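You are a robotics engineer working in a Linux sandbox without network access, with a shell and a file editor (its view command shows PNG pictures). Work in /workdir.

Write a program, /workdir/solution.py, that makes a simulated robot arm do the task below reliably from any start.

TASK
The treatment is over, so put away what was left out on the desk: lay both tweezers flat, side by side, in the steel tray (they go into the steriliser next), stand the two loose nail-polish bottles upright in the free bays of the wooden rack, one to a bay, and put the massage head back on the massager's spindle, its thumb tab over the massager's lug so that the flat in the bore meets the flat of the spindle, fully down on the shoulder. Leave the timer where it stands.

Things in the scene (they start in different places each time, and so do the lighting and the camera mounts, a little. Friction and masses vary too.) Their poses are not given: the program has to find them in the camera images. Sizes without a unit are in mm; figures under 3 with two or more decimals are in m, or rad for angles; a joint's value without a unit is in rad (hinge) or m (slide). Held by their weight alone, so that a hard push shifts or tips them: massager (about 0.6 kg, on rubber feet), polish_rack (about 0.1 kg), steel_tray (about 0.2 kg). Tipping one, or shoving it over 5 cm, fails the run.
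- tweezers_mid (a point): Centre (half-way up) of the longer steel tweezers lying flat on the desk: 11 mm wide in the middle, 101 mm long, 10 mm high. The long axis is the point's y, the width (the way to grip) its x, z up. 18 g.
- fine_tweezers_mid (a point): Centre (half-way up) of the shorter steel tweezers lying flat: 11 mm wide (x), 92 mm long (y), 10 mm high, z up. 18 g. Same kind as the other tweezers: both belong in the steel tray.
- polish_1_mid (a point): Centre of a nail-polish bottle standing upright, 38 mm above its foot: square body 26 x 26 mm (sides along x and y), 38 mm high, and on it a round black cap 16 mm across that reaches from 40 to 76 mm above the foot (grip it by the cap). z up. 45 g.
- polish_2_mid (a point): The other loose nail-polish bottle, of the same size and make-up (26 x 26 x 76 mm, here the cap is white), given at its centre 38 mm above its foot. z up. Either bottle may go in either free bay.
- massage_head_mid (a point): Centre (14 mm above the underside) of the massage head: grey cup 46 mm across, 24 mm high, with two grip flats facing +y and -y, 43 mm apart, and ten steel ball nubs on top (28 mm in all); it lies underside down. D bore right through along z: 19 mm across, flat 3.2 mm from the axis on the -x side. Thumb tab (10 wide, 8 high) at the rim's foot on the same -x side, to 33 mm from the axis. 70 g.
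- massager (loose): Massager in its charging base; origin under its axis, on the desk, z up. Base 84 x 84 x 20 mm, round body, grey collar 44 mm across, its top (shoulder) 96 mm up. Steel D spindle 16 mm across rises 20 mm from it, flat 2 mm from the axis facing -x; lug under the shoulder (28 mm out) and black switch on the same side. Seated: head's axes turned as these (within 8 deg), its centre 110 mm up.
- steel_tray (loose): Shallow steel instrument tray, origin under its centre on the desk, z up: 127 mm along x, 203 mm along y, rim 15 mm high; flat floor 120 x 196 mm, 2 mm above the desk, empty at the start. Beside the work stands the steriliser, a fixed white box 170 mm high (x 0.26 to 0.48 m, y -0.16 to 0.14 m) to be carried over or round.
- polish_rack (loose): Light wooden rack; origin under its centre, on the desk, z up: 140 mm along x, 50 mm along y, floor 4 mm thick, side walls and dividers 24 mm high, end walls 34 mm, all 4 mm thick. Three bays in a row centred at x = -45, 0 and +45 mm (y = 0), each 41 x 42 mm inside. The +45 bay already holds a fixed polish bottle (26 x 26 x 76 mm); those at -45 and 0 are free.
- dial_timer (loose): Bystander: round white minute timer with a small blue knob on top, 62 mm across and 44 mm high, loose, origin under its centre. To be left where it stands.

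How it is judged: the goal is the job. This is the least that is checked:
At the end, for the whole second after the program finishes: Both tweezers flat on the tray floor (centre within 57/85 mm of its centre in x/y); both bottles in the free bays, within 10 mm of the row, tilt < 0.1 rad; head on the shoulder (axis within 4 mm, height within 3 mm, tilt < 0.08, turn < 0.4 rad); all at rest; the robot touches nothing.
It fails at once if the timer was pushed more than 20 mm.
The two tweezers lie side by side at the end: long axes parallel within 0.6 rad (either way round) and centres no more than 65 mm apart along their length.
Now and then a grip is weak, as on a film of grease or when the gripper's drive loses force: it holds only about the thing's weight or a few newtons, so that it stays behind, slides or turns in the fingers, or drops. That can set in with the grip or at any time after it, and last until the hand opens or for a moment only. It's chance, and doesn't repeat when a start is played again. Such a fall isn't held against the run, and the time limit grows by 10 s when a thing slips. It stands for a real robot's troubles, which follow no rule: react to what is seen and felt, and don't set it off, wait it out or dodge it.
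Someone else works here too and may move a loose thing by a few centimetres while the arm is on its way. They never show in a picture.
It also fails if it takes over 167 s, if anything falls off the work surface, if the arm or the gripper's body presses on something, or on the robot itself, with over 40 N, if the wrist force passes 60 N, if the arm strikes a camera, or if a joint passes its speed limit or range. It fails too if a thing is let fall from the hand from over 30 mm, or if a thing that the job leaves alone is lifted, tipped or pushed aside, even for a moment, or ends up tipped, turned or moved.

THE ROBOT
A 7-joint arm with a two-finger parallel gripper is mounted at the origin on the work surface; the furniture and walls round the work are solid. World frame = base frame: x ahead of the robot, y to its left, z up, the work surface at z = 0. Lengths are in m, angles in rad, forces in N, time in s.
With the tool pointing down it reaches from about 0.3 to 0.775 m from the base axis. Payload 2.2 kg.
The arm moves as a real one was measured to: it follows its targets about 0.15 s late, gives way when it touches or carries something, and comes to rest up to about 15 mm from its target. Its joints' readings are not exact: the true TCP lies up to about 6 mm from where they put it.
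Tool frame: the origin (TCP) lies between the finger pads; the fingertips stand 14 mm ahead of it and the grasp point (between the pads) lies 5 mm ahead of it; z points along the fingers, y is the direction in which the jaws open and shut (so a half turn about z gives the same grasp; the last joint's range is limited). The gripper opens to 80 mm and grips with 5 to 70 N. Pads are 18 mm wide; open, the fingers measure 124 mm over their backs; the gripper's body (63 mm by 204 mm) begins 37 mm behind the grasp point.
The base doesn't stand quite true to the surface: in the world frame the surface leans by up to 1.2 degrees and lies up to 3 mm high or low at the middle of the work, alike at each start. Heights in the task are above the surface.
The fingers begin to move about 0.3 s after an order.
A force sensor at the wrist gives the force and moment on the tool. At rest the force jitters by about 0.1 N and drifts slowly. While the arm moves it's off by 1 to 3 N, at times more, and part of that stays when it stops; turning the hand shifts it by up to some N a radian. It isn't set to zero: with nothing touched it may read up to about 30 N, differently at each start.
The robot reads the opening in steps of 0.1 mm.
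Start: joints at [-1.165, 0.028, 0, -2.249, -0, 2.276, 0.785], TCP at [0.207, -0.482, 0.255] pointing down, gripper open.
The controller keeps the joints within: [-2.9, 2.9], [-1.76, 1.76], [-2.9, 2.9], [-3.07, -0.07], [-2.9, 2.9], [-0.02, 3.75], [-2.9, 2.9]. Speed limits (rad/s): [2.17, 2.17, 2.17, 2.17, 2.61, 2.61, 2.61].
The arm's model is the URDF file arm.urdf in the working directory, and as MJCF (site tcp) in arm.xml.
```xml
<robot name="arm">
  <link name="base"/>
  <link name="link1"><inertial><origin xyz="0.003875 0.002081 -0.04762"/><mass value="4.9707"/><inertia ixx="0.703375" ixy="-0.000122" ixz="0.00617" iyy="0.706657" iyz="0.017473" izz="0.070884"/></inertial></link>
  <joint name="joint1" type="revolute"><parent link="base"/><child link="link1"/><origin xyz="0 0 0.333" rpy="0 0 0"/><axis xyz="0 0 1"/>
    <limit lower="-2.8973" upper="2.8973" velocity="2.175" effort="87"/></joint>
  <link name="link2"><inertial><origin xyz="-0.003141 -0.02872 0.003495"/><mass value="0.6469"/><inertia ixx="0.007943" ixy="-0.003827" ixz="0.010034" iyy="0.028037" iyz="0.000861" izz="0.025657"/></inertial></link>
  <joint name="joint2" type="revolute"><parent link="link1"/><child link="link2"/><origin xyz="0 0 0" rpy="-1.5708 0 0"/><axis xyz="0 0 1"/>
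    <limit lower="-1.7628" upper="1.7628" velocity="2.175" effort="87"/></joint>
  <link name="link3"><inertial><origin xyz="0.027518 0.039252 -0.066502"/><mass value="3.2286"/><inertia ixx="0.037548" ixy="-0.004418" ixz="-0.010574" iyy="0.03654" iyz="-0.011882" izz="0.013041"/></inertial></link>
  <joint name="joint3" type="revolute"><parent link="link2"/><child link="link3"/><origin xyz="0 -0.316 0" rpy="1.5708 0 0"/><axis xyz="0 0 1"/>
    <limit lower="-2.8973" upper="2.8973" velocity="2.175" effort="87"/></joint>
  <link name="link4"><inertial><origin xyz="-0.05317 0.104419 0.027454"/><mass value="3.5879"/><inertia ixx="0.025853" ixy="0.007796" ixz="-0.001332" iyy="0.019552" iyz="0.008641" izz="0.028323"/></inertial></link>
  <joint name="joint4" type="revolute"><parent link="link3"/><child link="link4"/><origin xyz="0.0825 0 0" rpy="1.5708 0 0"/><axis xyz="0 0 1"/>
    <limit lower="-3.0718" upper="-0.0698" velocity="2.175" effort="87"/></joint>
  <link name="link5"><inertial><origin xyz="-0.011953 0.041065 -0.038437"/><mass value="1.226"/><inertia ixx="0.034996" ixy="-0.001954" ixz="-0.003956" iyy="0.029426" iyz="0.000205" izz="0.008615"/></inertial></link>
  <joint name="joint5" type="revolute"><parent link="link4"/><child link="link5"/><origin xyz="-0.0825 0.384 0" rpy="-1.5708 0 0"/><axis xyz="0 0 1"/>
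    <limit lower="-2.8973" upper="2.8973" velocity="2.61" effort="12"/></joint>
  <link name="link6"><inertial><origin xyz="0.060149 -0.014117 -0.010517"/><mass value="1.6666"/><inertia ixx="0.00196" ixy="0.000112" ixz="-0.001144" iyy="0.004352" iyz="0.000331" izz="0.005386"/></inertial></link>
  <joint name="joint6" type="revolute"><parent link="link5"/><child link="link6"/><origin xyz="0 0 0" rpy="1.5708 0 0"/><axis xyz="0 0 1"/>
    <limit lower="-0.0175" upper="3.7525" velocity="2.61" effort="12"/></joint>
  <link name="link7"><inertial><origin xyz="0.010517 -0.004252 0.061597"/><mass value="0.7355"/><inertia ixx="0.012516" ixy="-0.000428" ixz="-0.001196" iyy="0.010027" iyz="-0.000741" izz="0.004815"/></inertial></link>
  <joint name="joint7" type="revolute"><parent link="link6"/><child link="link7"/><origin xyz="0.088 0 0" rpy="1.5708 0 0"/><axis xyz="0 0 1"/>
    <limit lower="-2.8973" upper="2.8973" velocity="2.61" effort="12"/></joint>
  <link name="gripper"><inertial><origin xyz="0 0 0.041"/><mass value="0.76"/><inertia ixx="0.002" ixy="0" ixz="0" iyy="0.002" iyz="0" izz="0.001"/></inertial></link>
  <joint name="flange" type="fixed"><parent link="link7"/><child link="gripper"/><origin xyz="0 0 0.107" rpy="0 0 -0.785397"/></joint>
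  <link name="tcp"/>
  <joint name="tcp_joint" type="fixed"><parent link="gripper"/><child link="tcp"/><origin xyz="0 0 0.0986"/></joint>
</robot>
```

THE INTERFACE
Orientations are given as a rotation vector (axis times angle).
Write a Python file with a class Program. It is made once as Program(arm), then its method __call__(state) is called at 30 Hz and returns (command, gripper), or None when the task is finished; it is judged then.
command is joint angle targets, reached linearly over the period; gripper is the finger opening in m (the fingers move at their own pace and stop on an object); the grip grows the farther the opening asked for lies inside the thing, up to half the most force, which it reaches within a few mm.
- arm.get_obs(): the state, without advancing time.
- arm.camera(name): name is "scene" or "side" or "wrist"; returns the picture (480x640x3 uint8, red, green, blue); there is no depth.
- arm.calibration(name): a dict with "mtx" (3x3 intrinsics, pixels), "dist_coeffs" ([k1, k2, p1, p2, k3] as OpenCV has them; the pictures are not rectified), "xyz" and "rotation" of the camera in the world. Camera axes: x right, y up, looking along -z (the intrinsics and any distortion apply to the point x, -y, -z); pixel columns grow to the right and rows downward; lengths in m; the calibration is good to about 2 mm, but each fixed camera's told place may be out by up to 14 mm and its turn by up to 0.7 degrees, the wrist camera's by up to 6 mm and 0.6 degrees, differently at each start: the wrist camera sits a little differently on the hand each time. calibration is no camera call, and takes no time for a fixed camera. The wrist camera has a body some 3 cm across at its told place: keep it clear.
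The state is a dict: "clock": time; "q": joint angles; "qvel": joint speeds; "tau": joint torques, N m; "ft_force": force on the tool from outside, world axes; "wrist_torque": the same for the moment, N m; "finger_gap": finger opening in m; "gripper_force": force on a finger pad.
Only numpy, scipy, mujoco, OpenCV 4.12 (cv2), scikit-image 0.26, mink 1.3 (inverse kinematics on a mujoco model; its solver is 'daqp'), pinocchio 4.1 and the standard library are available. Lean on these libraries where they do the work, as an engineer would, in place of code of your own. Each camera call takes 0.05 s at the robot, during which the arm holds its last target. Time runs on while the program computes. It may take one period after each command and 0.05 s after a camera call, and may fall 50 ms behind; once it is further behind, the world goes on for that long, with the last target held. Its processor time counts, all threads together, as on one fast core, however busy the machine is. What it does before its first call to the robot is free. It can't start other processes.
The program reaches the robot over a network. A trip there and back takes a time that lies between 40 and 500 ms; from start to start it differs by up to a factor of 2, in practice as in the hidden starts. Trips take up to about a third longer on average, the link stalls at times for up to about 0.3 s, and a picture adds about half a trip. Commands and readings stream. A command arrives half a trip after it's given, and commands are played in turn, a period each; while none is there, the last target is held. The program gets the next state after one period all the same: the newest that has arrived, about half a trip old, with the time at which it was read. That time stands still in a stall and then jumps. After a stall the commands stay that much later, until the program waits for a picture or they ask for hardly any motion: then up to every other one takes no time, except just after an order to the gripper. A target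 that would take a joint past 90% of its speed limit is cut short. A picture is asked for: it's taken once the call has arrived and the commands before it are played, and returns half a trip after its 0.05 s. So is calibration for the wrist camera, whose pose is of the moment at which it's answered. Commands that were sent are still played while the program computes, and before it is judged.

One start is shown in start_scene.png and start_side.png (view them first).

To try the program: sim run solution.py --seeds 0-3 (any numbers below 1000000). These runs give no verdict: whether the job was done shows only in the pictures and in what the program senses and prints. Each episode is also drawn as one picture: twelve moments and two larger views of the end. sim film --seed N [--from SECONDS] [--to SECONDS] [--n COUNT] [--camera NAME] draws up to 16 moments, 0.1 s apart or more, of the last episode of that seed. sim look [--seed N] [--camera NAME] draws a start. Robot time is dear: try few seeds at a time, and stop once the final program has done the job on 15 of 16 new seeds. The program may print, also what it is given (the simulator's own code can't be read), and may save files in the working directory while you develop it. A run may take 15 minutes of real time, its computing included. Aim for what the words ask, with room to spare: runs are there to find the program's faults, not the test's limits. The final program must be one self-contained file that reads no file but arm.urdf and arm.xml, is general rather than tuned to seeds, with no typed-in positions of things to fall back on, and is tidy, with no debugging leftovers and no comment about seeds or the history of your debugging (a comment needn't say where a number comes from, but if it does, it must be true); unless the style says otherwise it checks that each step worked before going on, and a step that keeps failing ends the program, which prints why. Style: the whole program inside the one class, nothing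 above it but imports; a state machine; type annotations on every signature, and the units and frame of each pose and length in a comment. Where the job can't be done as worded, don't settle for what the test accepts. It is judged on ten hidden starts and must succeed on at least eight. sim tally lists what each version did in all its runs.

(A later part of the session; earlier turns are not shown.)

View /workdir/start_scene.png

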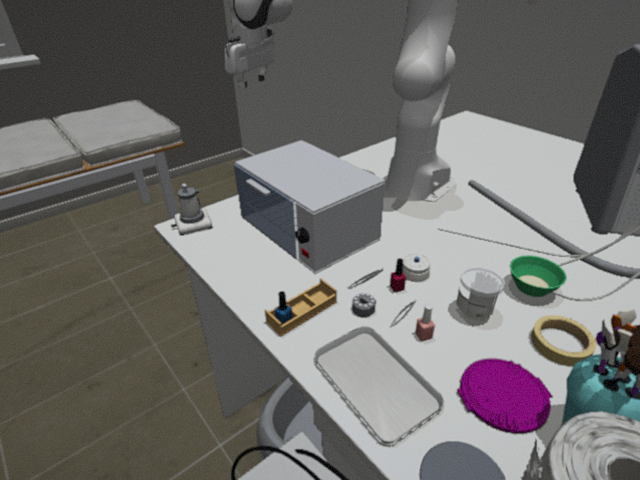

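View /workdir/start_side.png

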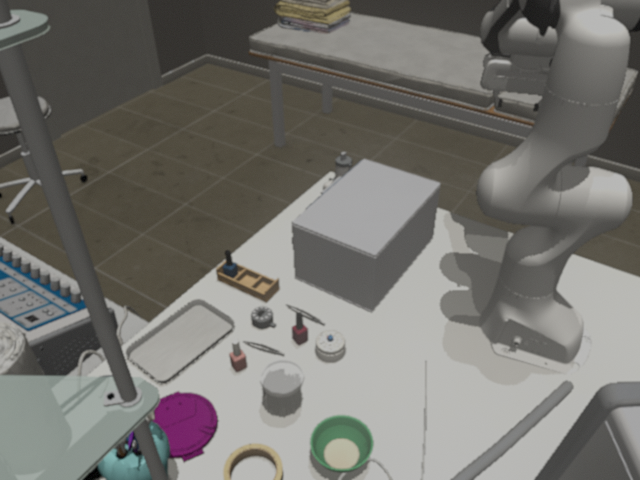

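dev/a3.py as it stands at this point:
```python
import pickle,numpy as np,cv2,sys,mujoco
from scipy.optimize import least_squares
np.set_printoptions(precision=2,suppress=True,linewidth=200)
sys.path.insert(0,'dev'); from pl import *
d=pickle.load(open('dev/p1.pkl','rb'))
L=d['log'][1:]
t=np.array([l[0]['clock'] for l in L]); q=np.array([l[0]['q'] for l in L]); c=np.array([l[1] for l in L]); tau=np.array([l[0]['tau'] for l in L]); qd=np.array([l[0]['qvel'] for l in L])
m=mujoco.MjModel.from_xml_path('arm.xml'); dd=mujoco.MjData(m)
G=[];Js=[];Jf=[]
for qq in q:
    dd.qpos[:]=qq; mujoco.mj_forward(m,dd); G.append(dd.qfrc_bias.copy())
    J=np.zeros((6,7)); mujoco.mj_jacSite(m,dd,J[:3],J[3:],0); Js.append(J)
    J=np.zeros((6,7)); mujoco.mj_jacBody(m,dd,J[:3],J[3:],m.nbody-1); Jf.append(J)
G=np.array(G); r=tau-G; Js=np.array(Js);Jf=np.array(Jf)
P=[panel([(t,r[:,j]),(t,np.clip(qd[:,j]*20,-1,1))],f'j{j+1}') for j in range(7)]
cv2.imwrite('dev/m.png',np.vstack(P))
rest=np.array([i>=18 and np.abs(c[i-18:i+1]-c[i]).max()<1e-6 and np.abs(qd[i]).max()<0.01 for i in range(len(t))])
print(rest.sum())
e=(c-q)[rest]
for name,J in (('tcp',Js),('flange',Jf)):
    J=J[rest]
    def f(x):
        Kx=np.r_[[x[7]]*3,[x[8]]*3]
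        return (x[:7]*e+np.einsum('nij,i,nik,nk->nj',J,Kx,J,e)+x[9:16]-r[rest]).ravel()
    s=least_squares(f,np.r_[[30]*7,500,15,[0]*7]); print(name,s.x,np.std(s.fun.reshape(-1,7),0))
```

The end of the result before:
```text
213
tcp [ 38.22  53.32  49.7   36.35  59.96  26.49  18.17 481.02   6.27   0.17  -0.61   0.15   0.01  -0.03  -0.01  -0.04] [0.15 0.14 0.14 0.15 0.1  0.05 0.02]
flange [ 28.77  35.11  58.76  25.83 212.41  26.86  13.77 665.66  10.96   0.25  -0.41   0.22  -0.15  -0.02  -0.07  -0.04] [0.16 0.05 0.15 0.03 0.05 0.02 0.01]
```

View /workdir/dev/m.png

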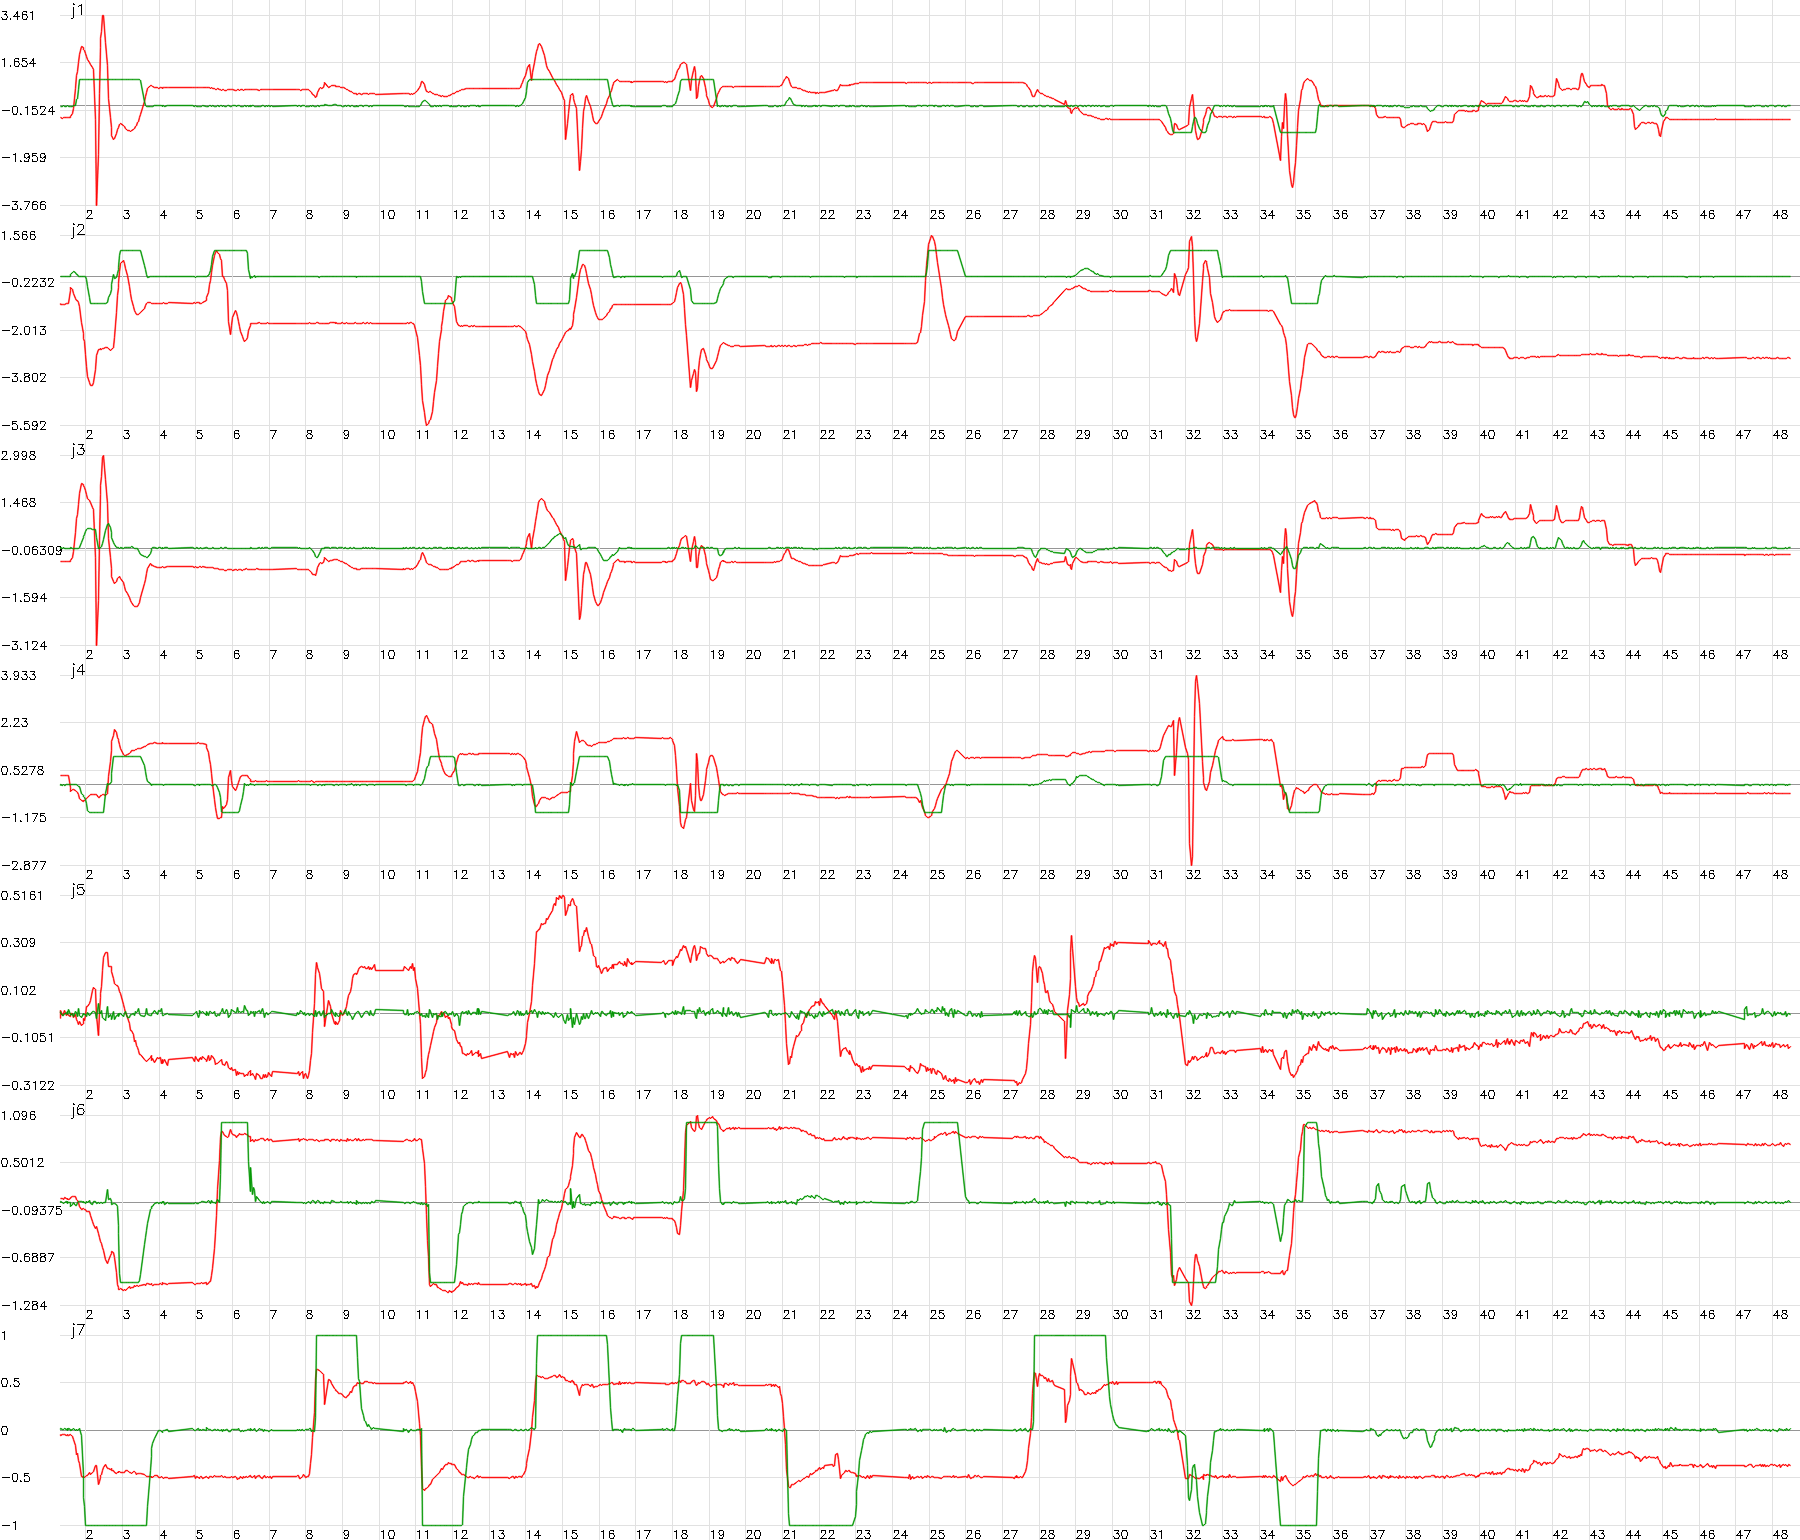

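```bash
cd /workdir && cat >> dev/a3.py <<'E'
J=Jf[rest]
Kq=np.array([40,30,50,25,35,25,10.]);Kx=np.array([750]*3+[15]*3)
pred=Kq*e+np.einsum('nij,i,nik,nk->nj',J,Kx,J,e)
for j in range(7):
    A=np.c_[pred[:,j],G[rest,j],np.ones(len(e))]
    x=np.linalg.lstsq(A,r[rest,j],rcond=None)[0]; print(j,x,np.std(A@x-r[rest,j]))
k=np.where(rest)[0]; 
for n,i in enumerate(k):
    if n==0 or k[n-1]!=i-1: print(round(t[i],1),pred[n],r[i]-pred[n])
def f(x):
    Kx=np.r_[[x[7]]*3,[x[8]]*3]
    ee=e+x[9:16]*1e-3
    return np.r_[(x[:7]*ee+np.einsum('nij,i,nik,nk->nj',J,Kx,J,ee)+x[16]*np.einsum('nj->nj',J[:,2])-r[rest]).ravel(),0.01*(x[:7]-Kq),0.01*x[9:16]]
s=least_squares(f,np.r_[Kq,750,15,[0]*8]); print(s.x,np.std(s.fun[:-14].reshape(-1,7),0))
E
python dev/a3.py
```

```text
213
tcp [ 38.22  53.32  49.7   36.35  59.96  26.49  18.17 481.02   6.27   0.17  -0.61   0.15   0.01  -0.03  -0.01  -0.04] [0.15 0.14 0.14 0.15 0.1  0.05 0.02]
flange [ 28.77  35.11  58.76  25.83 212.41  26.86  13.77 665.66  10.96   0.25  -0.41   0.22  -0.15  -0.02  -0.07  -0.04] [0.16 0.05 0.15 0.03 0.05 0.02 0.01]
0 [0.79 0.   0.2 ] 0.16167314055378557
1 [ 0.97  0.   -0.3 ] 0.0626141864958331
2 [ 0.99 -0.37  0.26] 0.1889365130910224
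3 [ 1.02  0.02 -0.6 ] 0.025680576220306187
4 [ 1.05  0.14 -0.06] 0.021099266476647095
5 [ 1.    0.03 -0.16] 0.012933565067245295
6 [ 1.    3.36 -0.05] 0.010255636359544502
3.8 [ 0.89 -0.58 -0.45  1.72 -0.18 -0.92 -0.46] [-0.12 -0.41 -0.11 -0.22 -0.02 -0.1  -0.02]
6.6 [ 0.83 -1.5  -0.5   0.46 -0.24  0.9  -0.45] [-0.21 -0.28 -0.18 -0.32 -0.05 -0.12 -0.07]
9.6 [ 0.67 -1.49 -0.49  0.45  0.21  0.89  0.56] [-0.2  -0.25 -0.18 -0.34 -0.01 -0.11 -0.07]
12.5 [ 0.8  -1.45 -0.29  1.33 -0.16 -0.91 -0.46] [-0.15 -0.42 -0.14 -0.23 -0.01 -0.11 -0.03]
16.6 [ 0.58 -0.7  -0.79  1.88  0.2  -0.1   0.54] [ 0.36 -0.34  0.37 -0.21  0.03 -0.11 -0.02]
19.4 [ 0.43 -2.39 -0.78 -0.04  0.23  1.03  0.52] [ 0.32 -0.12  0.35 -0.36 -0.01 -0.13 -0.03]
23.2 [ 0.6  -2.27 -0.49 -0.2  -0.19  0.89 -0.46] [ 0.29 -0.25  0.33 -0.26 -0.04 -0.09 -0.04]
26.1 [ 0.52 -1.33 -0.57  1.27 -0.23  0.9  -0.44] [ 0.36 -0.18  0.34 -0.32 -0.07 -0.08 -0.03]
30.0 [-0.9  -0.39 -0.83  1.54  0.34  0.58  0.56] [ 0.39 -0.16  0.35 -0.33 -0.04 -0.07 -0.05]
33.1 [-0.97 -1.14 -0.49  1.93 -0.18 -0.79 -0.44] [ 0.56 -0.17  0.44 -0.31  0.02 -0.1  -0.05]
35.8 [-0.28 -2.79  0.73 -0.03 -0.16  1.03 -0.46] [ 0.27 -0.25  0.2  -0.27 -0.   -0.14 -0.04]
37.5 [-0.75 -2.6   0.34  0.44 -0.16  1.   -0.45] [ 0.3  -0.23  0.27 -0.31 -0.   -0.11 -0.04]
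38.2 [-1.03 -2.4   0.1   0.92 -0.16  1.   -0.45] [ 0.35 -0.25  0.26 -0.28  0.01 -0.1  -0.04]
38.8 [-0.95 -2.22  0.17  1.41 -0.16  1.   -0.45] [ 0.36 -0.26  0.3  -0.3   0.02 -0.11 -0.05]
39.6 [-0.52 -2.31  0.52  0.8  -0.15  0.91 -0.44] [ 0.34 -0.26  0.29 -0.29  0.01 -0.09 -0.03]
40.3 [-0.21 -2.41  0.75  0.21 -0.14  0.82 -0.41] [ 0.31 -0.26  0.26 -0.3   0.   -0.12 -0.06]
41.0 [-0.14 -2.81  0.69 -0.03 -0.13  0.83 -0.38] [ 0.33 -0.26  0.25 -0.28  0.01 -0.1  -0.03]
41.7 [ 0.06 -2.77  0.62  0.27 -0.11  0.88 -0.31] [ 0.31 -0.25  0.27 -0.29 -0.01 -0.11 -0.06]
42.4 [ 0.33 -2.71  0.64  0.55 -0.09  0.92 -0.24] [ 0.32 -0.26  0.25 -0.29  0.01 -0.11 -0.05]
43.1 [ 0.45 -2.68  0.6   0.86 -0.06  0.96 -0.17] [ 0.34 -0.25  0.28 -0.3  -0.   -0.12 -0.04]
43.8 [-0.46 -2.73 -0.17  0.57 -0.08  0.92 -0.2 ] [ 0.35 -0.27  0.27 -0.3   0.   -0.1  -0.03]
44.5 [-0.97 -2.77 -0.6   0.28 -0.11  0.88 -0.25] [ 0.35 -0.25  0.26 -0.29 -0.01 -0.1  -0.04]
45.2 [-0.83 -2.83 -0.47 -0.01 -0.14  0.84 -0.33] [ 0.31 -0.24  0.27 -0.29 -0.   -0.08 -0.05]
[ 32.14  35.25  56.19  27.22  -7.41  26.16  12.65 640.21  11.94   0.67  -1.21   0.19  -4.62  -6.92  -0.03   0.7    1.64] [0.17 0.05 0.16 0.07 0.04 0.03 0.01]
```

```bash
cd /workdir && cat > dev/z.py <<'E'
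import pickle,numpy as np,cv2
d=pickle.load(open('dev/p1.pkl','rb')); S=d['shots']
def crop(i,cx,cy,r=80,g=0.6):
    im=S[i]['im'][...,::-1]; im=cv2.getRectSubPix(np.ascontiguousarray(im),(2*r,2*r),(cx,cy))
    im=(255*(im/255.)**g).astype(np.uint8)
    return cv2.resize(im,(600,600),interpolation=cv2.INTER_CUBIC)
T=[crop(2,280,160,110),crop(3,220,200,110),crop(8,310,295,60),crop(9,345,255,60),crop(8,390,185,105),crop(8,370,380,105),crop(9,110,415,65),crop(9,455,415,65),crop(9,340,55,55)]
cv2.imwrite('dev/m.png',np.vstack([np.hstack(T[i:i+3]) for i in (0,3,6)]))
E
python dev/z.py
```

View /workdir/dev/m.png

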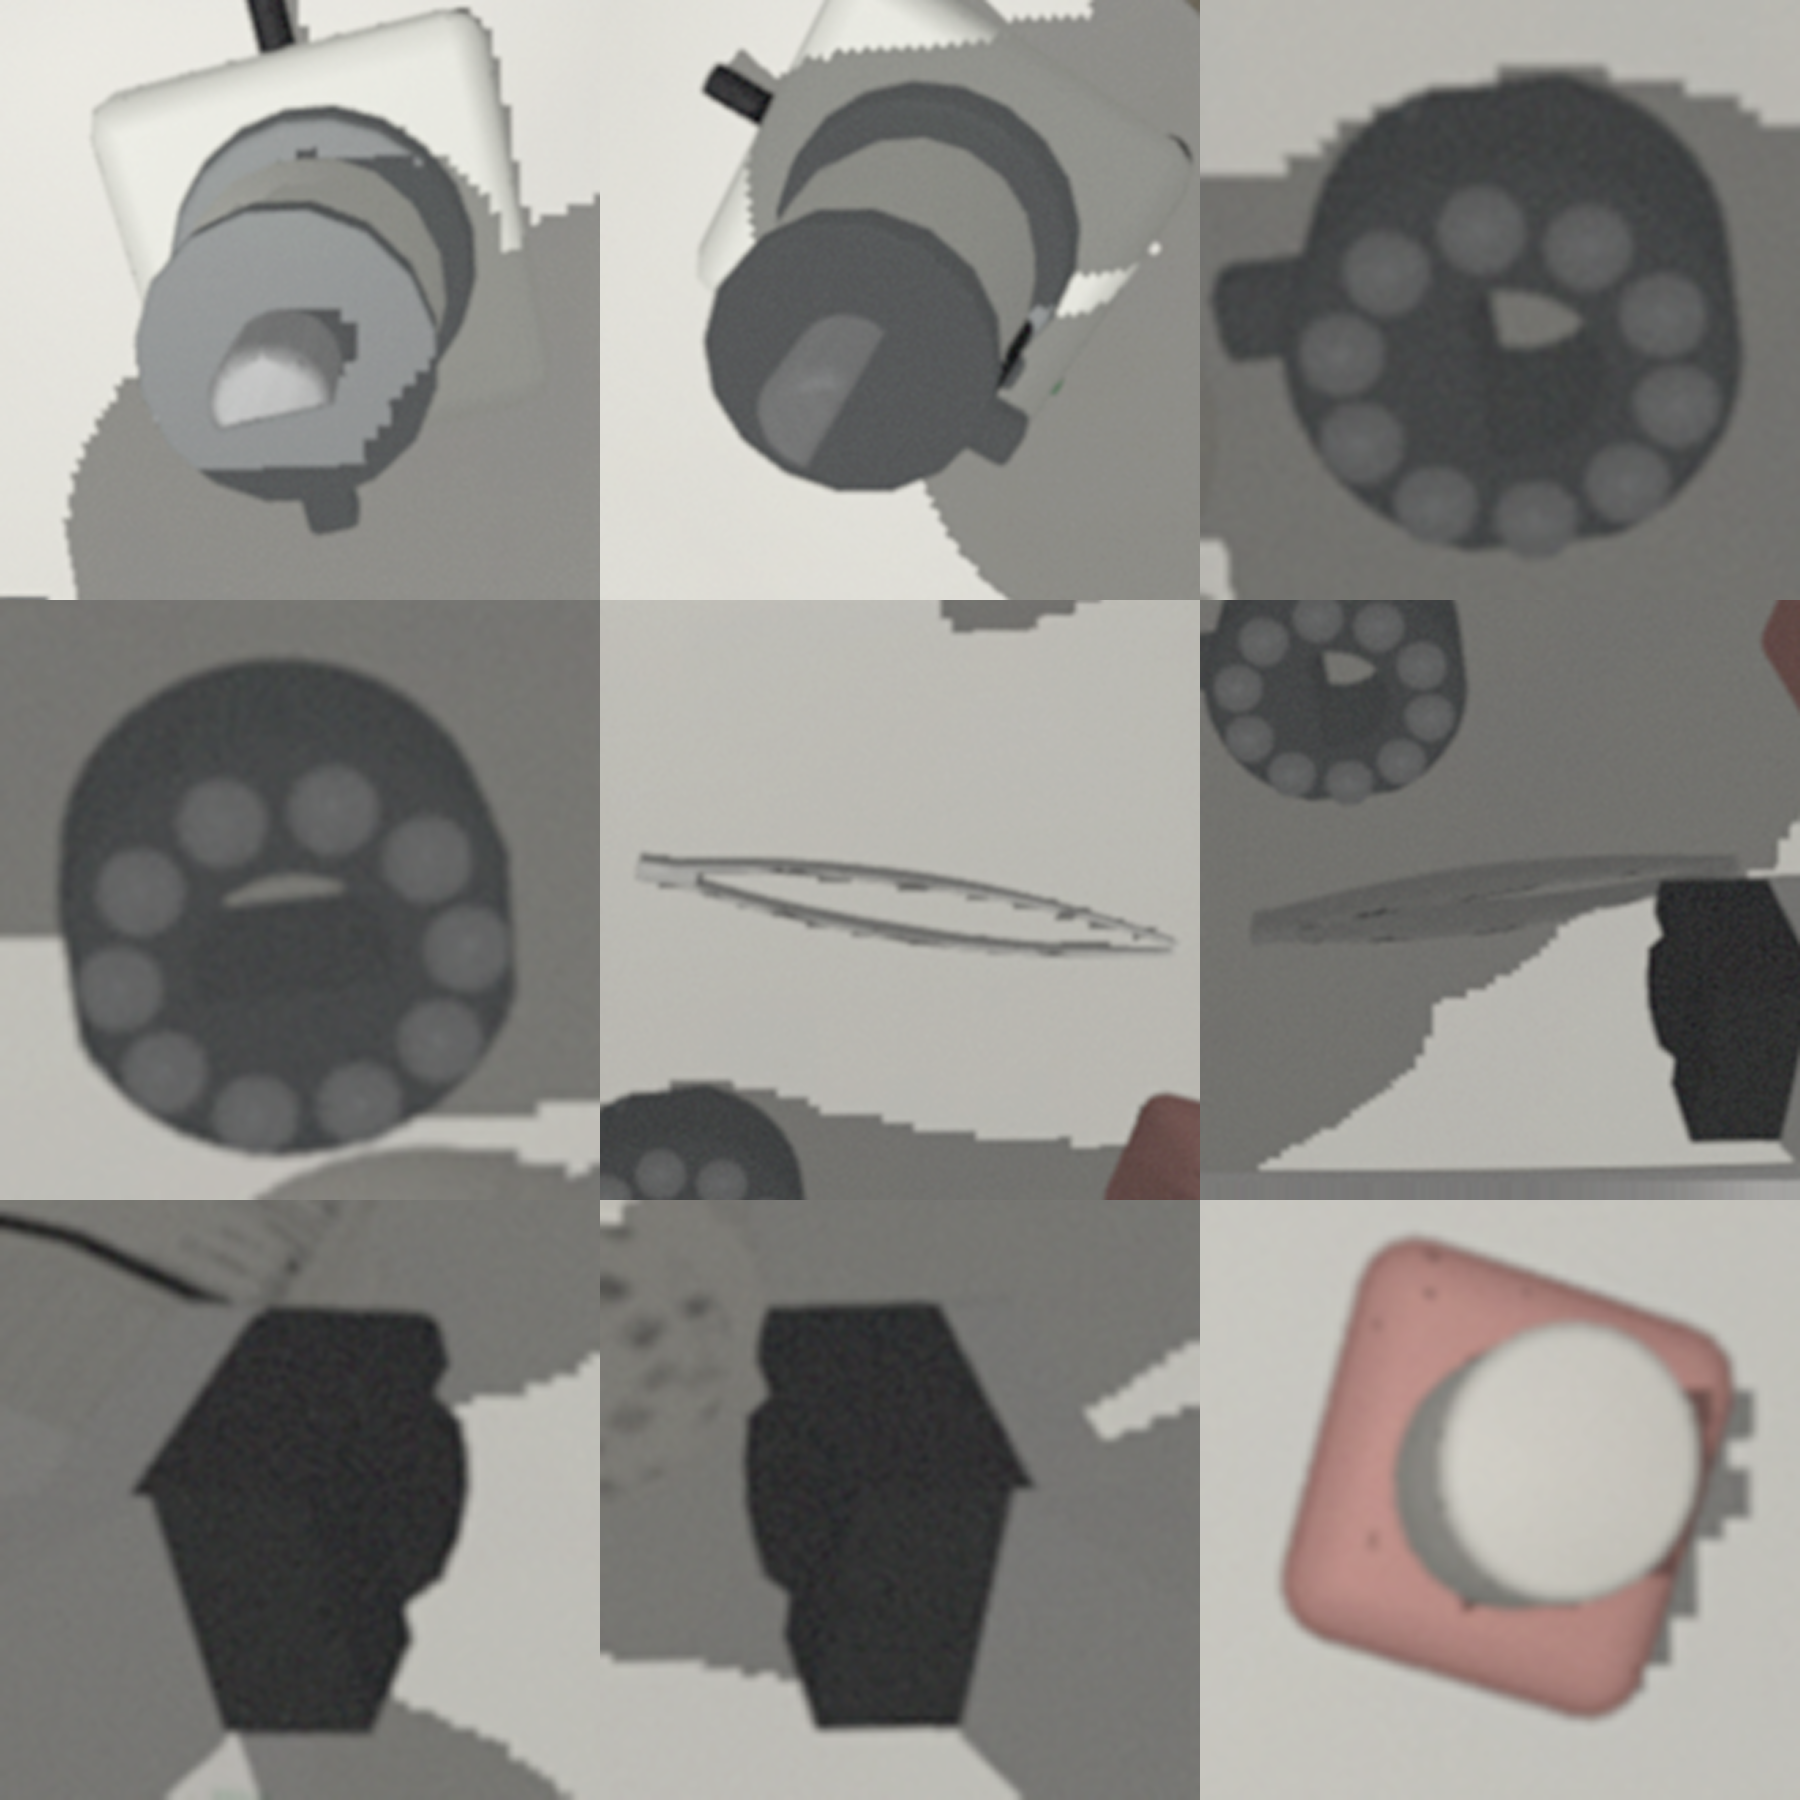

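```bash
cd /workdir && cat > dev/sur.py <<'E'
"""Stand-in for the arm: impedance controller + dry friction + link delay."""
import numpy as np, mujoco, collections
KQ=np.array([40,30,50,25,35,25,10.]);KX=np.array([750]*3+[15]*3);DQ=np.array([4,6,5,5,3,2,1.]);DX=np.array([37]*3+[2]*3)
class Sur:
    def __init__(s,f=(0.7,1.1,0.8,0.9,0.9,0.95,0.5),load=2.0,delay=4,q0=(-1.165,0.028,0,-2.249,0,2.276,0.785),lp=0.03):
        s.m=mujoco.MjModel.from_xml_path('arm.xml'); s.m.dof_frictionloss[:]=f; s.m.opt.timestep=1/600; s.m.opt.noslip_iterations=5
        s.m.dof_solimp[:,:2]=0.9999; s.m.dof_solref[:,0]=0.005
        s.d=mujoco.MjData(s.m); s.d.qpos[:]=q0; s.c=np.array(q0); s.cf=s.c.copy(); s.load=load; s.lp=lp
        s.cq=collections.deque([s.c]*delay); s.sq=collections.deque([s.state()]*delay)
    def state(s): return dict(clock=s.d.time,q=s.d.qpos.copy(),qvel=s.d.qvel.copy(),ft_force=np.zeros(3),finger_gap=0.08,gripper_force=0.,tau=np.zeros(7),wrist_torque=np.zeros(3))
    def get_obs(s): return s.sq[0]
    def step(s,c):
        s.cq.append(np.array(c)); c=s.cq.popleft(); m,d=s.m,s.d; J=np.zeros((6,7))
        for i in range(20):
            t=s.c+(c-s.c)*(i+1)/20; s.cf+=(t-s.cf)*min(1,m.opt.timestep/s.lp)
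            mujoco.mj_step1(m,d); mujoco.mj_jacBody(m,d,J[:3],J[3:],m.nbody-1)
            d.qfrc_applied[:]=d.qfrc_bias+(np.diag(KQ)+J.T*KX@J)@(s.cf-d.qpos)-(np.diag(DQ)+J.T*DX@J)@d.qvel-J[2]*s.load
            mujoco.mj_step2(m,d)
        s.c=c; s.sq.append(s.state()); s.sq.popleft(); return s.sq[0]
if __name__=='__main__':
    import pickle
    np.set_printoptions(precision=1,suppress=True,linewidth=200)
    D=pickle.load(open('dev/p1.pkl','rb')); S=Sur(); last=None
    k=1
    for i,l in enumerate(D['log']):
        st=S.step(l[1])
        if i>10 and i+1<len(D['log']) and D['log'][i+1][0]['clock']-l[0]['clock']>0.5:
            print((st['q']-l[1])*1000,(D['log'][i+1][0]['q']-l[1])*1000)
E
python dev/sur.py; python -c "
import mujoco,os
os.environ['MUJOCO_GL']='osmesa'
try:
    r=mujoco.Renderer(mujoco.MjModel.from_xml_path('arm.xml')); print('gl ok')
except Exception as e: print('no gl',e)
print(mujoco.__version__)"
```

```text
[ -9.6 -10.   11.6 -24.7   0.   35.2  21.2] [-14.6  -7.2  14.8 -23.3   0.   38.6  17.7]
[ -9.6   6.   11.6  11.2   0.1 -28.8  20.8] [-14.5   9.1  14.7  11.2   0.1 -21.5  17.4]
[ -9.6   6.    9.5  11.2   0.1 -28.6 -20.1] [-13.9   9.1  12.   11.1   0.1 -21.4 -22.8]
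[ -9.5  -2.4   9.5 -16.7   0.   32.2  20. ] [-12.1   1.8  12.  -13.3   0.   34.4  17.5]
[-13.9  -9.9  13.1 -18.8   0.   14.5 -20.5] [-15.8  -6.6  14.7 -17.5  -0.   17.2 -22.2]
[-13.5  18.   12.6  20.   -0.  -30.6 -20.4] [-13.9  22.7  12.9  22.5  -0.  -28.1 -21.2]
[-11.9  17.9  12.6  20.   -0.  -30.6  20.4] [-11.5  22.6  12.4  22.5   0.  -25.6  18.3]
[-11.9  -0.9  12.6   0.5   0.1 -22.1  20.3] [-11.5   3.5  12.4   1.4   0.1 -14.9  18. ]
[  0.3 -12.2   2.  -10.8   0.1 -12.6 -18.7] [  2.4  -6.4   0.4  -8.8   0.1  -5.8 -20.1]
[  1.4  -9.4   1.1 -25.7   0.1  35.6  21.5] [  6.5  -5.8  -3.5 -22.8   0.1  36.3  19.6]
[  3.6  15.3  -3.4  21.1   0.1 -31.8  20.3] [ 11.7  21.3 -11.2  25.3   0.1 -28.7  18.9]
[  4.   16.3  -1.8  21.1   0.1 -27.3  17. ] [  5.6  22.3  -2.5  25.2   0.1 -24.1  15.2]
no gl module 'mujoco.rendering.classic.gl_context' has no attribute 'GLContext'
3.10.0
```

```bash
cd /workdir && cat > dev/mot.py <<'E'
import numpy as np, mujoco, mink, time
from scipy.spatial.transform import Rotation
from scipy.ndimage import uniform_filter1d
class Mot:
    KQ=np.array([40,30,50,25,35,25,10.]);KX=np.array([750.]*3+[15.]*3)
    FR=np.array([0.68,1.05,0.75,0.85,0.7,0.92,0.49]); SAG=2.0
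    def __init__(s,arm):
        s.arm=arm; s.m=mujoco.MjModel.from_xml_path('arm.xml'); s.cfg=mink.Configuration(s.m); s.d=mujoco.MjData(s.m)
        s.task=mink.FrameTask('tcp','site',1.0,0.3); s.post=mink.PostureTask(s.m,cost=[0,0,0.3,0,0,0,0]); s.post.set_target(np.zeros(7))
        s.lim=[mink.ConfigurationLimit(s.m)]
        s.lean=np.zeros(7); s.bias=np.zeros(7); s.grip=0.08; s.g=s.run(); s.log=[]; s.q=None; s.trip=0.25; s.extra=0
    def fk(s,q):
        s.d.qpos[:]=q; mujoco.mj_kinematics(s.m,s.d); mujoco.mj_comPos(s.m,s.d)
        return s.d.site_xpos[0].copy(), s.d.site_xmat[0].reshape(3,3).copy()
    def rot(s,p): return Rotation.from_euler('ZY',p[3:5]).as_matrix()@np.diag([1,-1,-1])
    def ik(s,p,q,n=2):
        s.cfg.update(q); s.task.set_target(mink.SE3.from_rotation_and_translation(mink.SO3.from_matrix(s.rot(p)),p[:3]))
        for _ in range(n): s.cfg.integrate_inplace(mink.solve_ik(s.cfg,[s.task,s.post],1.0,'daqp',1e-8,limits=s.lim),1.0)
        return s.cfg.q
    def K(s,q):
        s.fk(q); J=np.zeros((6,7)); mujoco.mj_jacBody(s.m,s.d,J[:3],J[3:],s.m.nbody-1); return np.diag(s.KQ)+J.T*s.KX@J,J
    def go(s,*pts,v=0.3,w=1.5,blend=0.35):
        P=np.array([s.p,*pts],float); D=np.diff(P,axis=0)
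        T=np.r_[0,np.cumsum(np.maximum(np.maximum(np.linalg.norm(D[:,:3],axis=1)/v,np.abs(D[:,3:]).max(1)/w),1e-3))]
        n=int(blend*30)|1; t=np.arange(-n,T[-1]*30+n+1)/30
        X=np.stack([np.interp(t,T,c) for c in P.T],1)
        X=uniform_filter1d(uniform_filter1d(X,n,axis=0,mode='nearest'),n,axis=0,mode='nearest')
        for p in X[1:]:
            q=s.ik(p,s.q); dq=q-s.q
            s.lean=np.clip(s.lean+np.clip(dq/2e-4,-.6,.6),-1,1); s.q=q; s.p=p
            yield
    def rest(s):
        t=s.st['clock']+s.trip+0.15; calm=0
        while s.st['clock']<t or calm<2:
            yield
            calm=calm+1 if np.abs(s.st['qvel']).max()<0.006 else 0
    def err(s):
        p,R=s.fk(s.st['q']); return np.r_[(p-s.p[:3])*1000,np.degrees(Rotation.from_matrix(R@s.rot(s.p).T).as_rotvec())]
    def trim(s):
        e=s.q-s.st['q']; K,J=s.K(s.q)
        want=np.abs(e)>np.array([.4,.4,3,.4,3,1,3])*1e-3
        # joints left alone stay where they are and the others make up for them
        same=want&(np.sign(e)*s.lean>0.9)
        s.bias+=np.where(same,K@e,0)
        tgt=np.where(want,np.sign(e),0)
        for i in range(3):
            s.lean+=np.clip(tgt-s.lean,-.7,.7); yield
    def __call__(s,st):
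        s.st=st
        if s.q is None:
            s.q=np.array(st['q']); p,R=s.fk(s.q); s.p=np.r_[p,np.arctan2(R[1,0],R[0,0]),0]
        try: next(s.g)
        except StopIteration: return None
        K,J=s.K(s.q); s.cmd=s.q+np.linalg.solve(K,s.bias+s.FR*s.lean+J[2]*s.SAG)
        s.log.append((dict(st),s.cmd.copy(),s.q.copy(),s.p.copy(),s.lean.copy(),s.grip))
        return s.cmd,s.grip
E
cat > dev/t_mot.py <<'E'
import sys; sys.path.insert(0,'dev')
from mot import *; from sur import Sur
np.set_printoptions(precision=2,suppress=True,linewidth=200)
class T(Mot):
    def run(s):
        for p,v in [((0.5,-0.24,0.28,0,0),.35),((0.53,-0.24,0.15,-.3,0),.2),((0.56,-0.24,0.14,-.3,0),.05),((0.56,-0.24,0.11,-.3,0),.03),((0.56,-0.24,0.25,-.3,0),.3),((0.4,0.3,0.25,0,0),.35),((0.38,0.32,0.1,0.2,0),.2),((0.382,0.318,0.1,0.2,0),.2),((0.382,0.318,0.01,0.2,0),.08)]:
            t=s.st['clock']
            yield from s.go(p,v=v); yield from s.rest(); o=[s.err()]; t1=s.st['clock']
            for k in range(2):
                yield from s.trim(); yield from s.rest(); o.append(s.err())
            print(f"{t1-t:.1f} {s.st['clock']-t1:.1f}",*o)
for kw in [{},dict(f=np.array((0.7,1.1,0.8,0.9,0.9,0.95,0.5))*1.25,load=3),dict(f=np.array((0.7,1.1,0.8,0.9,0.9,0.95,0.5))*0.8,load=1)]:
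    S=Sur(**kw); P=T(S); st=S.get_obs(); t0=time.time(); tt=0;n=0
    while True:
        a=time.time(); r=P(st); tt+=time.time()-a;n+=1
        if r is None: break
        st=S.step(r[0])
    print('ms/tick',tt/n*1000)
E
python dev/t_mot.py
```

```text
2.3 1.2 [ 1.19  0.94 -0.6   0.02 -0.    0.01] [ 0.18 -0.33  0.04 -0.01 -0.04 -0.13] [-0.03 -0.23 -0.16 -0.   -0.02 -0.13]
1.9 1.2 [ 0.73 -0.82 -1.37  0.   -0.04  0.03] [ 0.01  0.07  0.15  0.   -0.04  0.06] [-0.1   0.12  0.05  0.01 -0.03  0.06]
1.8 1.0 [-0.02  0.1  -0.21  0.   -0.06  0.02] [ 0.02  0.08  0.01  0.02 -0.01  0.02] [-0.    0.09  0.01  0.02 -0.    0.02]
2.1 1.0 [-0.02  0.11 -0.09  0.05  0.05  0.02] [ 0.12  0.05 -0.02  0.03  0.01  0.02] [ 0.12  0.05 -0.03  0.03  0.01  0.02]
1.6 1.2 [-1.9   0.93  2.89 -0.05 -0.16  0.03] [-0.87  0.49 -0.53  0.05  0.07  0.03] [-0.09  0.15  0.5  -0.01 -0.05  0.03]
2.8 1.2 [-0.32  1.51 -0.26  0.01 -0.02  0.06] [ 0.37 -0.06  0.45  0.05 -0.07 -0.13] [ 0.3  -0.12  0.41  0.05 -0.06 -0.13]
2.0 1.3 [ 1.    0.32 -1.12  0.01  0.02 -0.07] [ 0.11  0.21  0.59  0.04 -0.02  0.01] [ 0.03  0.14  0.53  0.04 -0.02  0.01]
1.2 1.1 [-0.1  -0.06  0.55  0.04 -0.02 -0.03] [-0.07 -0.01 -0.06  0.01  0.02 -0.02] [-0.09  0.15 -0.06  0.01  0.02 -0.01]
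2.3 1.2 [ 0.18  0.45 -0.86  0.03  0.01 -0.01] [ 0.23  0.49 -0.26  0.06 -0.02 -0.01] [-0.15  0.18 -0.11  0.04 -0.   -0.01]
ms/tick 0.25500558143438296
2.3 1.1 [ 0.75  1.15 -1.72 -0.09 -0.23 -0.28] [ 0.26  0.02  0.02  0.01 -0.01  0.01] [ 0.2   0.05 -0.01  0.01  0.01  0.03]
1.9 1.3 [ 0.03 -1.38 -1.52  0.28  0.52  0.61] [ 1.99 -0.38 -0.95  0.11  0.18  0.02] [ 0.67  0.22 -0.48  0.04  0.01 -0.  ]
1.8 1.2 [-0.21 -0.05 -0.16 -0.24 -0.66 -0.03] [-0.22  0.24  0.33  0.03 -0.03 -0.  ] [-0.01  0.16 -0.03  0.04 -0.01 -0.  ]
2.1 1.2 [-0.84  0.53  0.07  0.28  0.55 -0.01] [ 0.8  -0.12  0.72  0.07  0.06 -0.  ] [ 0.12  0.17 -0.37  0.04 -0.01 -0.  ]
1.6 1.3 [-0.23  0.32  0.6  -0.27 -0.68  0.01] [ 0.09  0.18 -1.21  0.02 -0.02  0.01] [ 0.5  -0.   -0.06  0.03  0.    0.01]
2.8 1.1 [-0.29  1.63 -1.04 -0.29  0.38  0.04] [-0.29  1.63 -1.04 -0.29  0.38  0.04] [-0.13  1.75  0.5  -0.19  0.24  0.04]
2.0 1.2 [-0.29  0.69 -0.41 -0.13  0.23 -0.64] [ 0.13  1.04 -0.18 -0.03  0.11  0.02] [ 0.17  1.07 -0.21  0.    0.07  0.04]
1.2 1.1 [ 0.11  0.77 -0.22  0.01  0.06  0.04] [ 0.12  0.78 -0.21  0.01  0.06  0.04] [-0.12  0.58 -0.12  0.03  0.04  0.04]
2.3 1.2 [-1.31 -0.24  0.94  0.1   0.01  0.02] [-0.6   0.35  0.8   0.13 -0.03  0.02] [-0.36  0.56 -0.16  0.1   0.    0.02]
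ms/tick 0.17380466637380126
2.3 1.5 [1.34 0.23 0.52 0.1  0.17 0.22] [ 0.2   0.78  1.48 -0.13 -0.3   0.24] [0.79 0.5  0.94 0.07 0.12 0.24]
1.9 1.5 [ 2.26 -1.55 -0.76 -0.07 -0.29 -0.21] [-0.75  0.84  2.15  0.09  0.06 -0.14] [ 1.41 -0.14  0.27 -0.04 -0.23 -0.14]
1.8 1.5 [ 0.79  0.02  0.69  0.12  0.1  -0.2 ] [ 0.08  0.32  1.52 -0.05 -0.28  0.2 ] [ 0.62  0.09  0.78  0.12  0.09 -0.19]
2.1 1.5 [ 1.47 -0.25  0.42 -0.03 -0.26 -0.21] [-0.57  0.63  1.95  0.11  0.06  0.19] [ 1.32 -0.18  0.29 -0.02 -0.25 -0.19]
1.6 1.4 [-2.12  1.19  4.62  0.04 -0.02 -0.19] [ 0.17  0.22 -0.64 -0.08 -0.3   0.2 ] [-0.35  0.44  0.47  0.06  0.04 -0.18]
2.8 1.4 [-0.77  0.52  0.25 -0.04  0.04 -0.24] [ 1.07 -0.03  0.74  0.16 -0.21  0.14] [-0.49  0.25 -0.21 -0.05  0.06 -0.16]
2.0 1.5 [ 0.92  1.08 -1.86  0.2  -0.23  0.19] [-1.53 -0.98  1.56  0.    0.01  0.21] [ 0.1   0.39 -0.51  0.2  -0.22 -0.19]
1.2 1.4 [ 0.51 -0.25 -0.29  0.15 -0.16  0.18] [-0.54  0.3   1.17 -0.04  0.06 -0.16] [ 1.07 -0.01 -0.56  0.17 -0.19  0.16]
2.3 1.5 [ 0.96 -0.07 -0.89  0.22 -0.24  0.17] [-0.41  0.51  1.33 -0.05  0.08 -0.17] [ 0.94 -0.16 -0.61  0.19 -0.2   0.15]
ms/tick 0.18699829044928606
```

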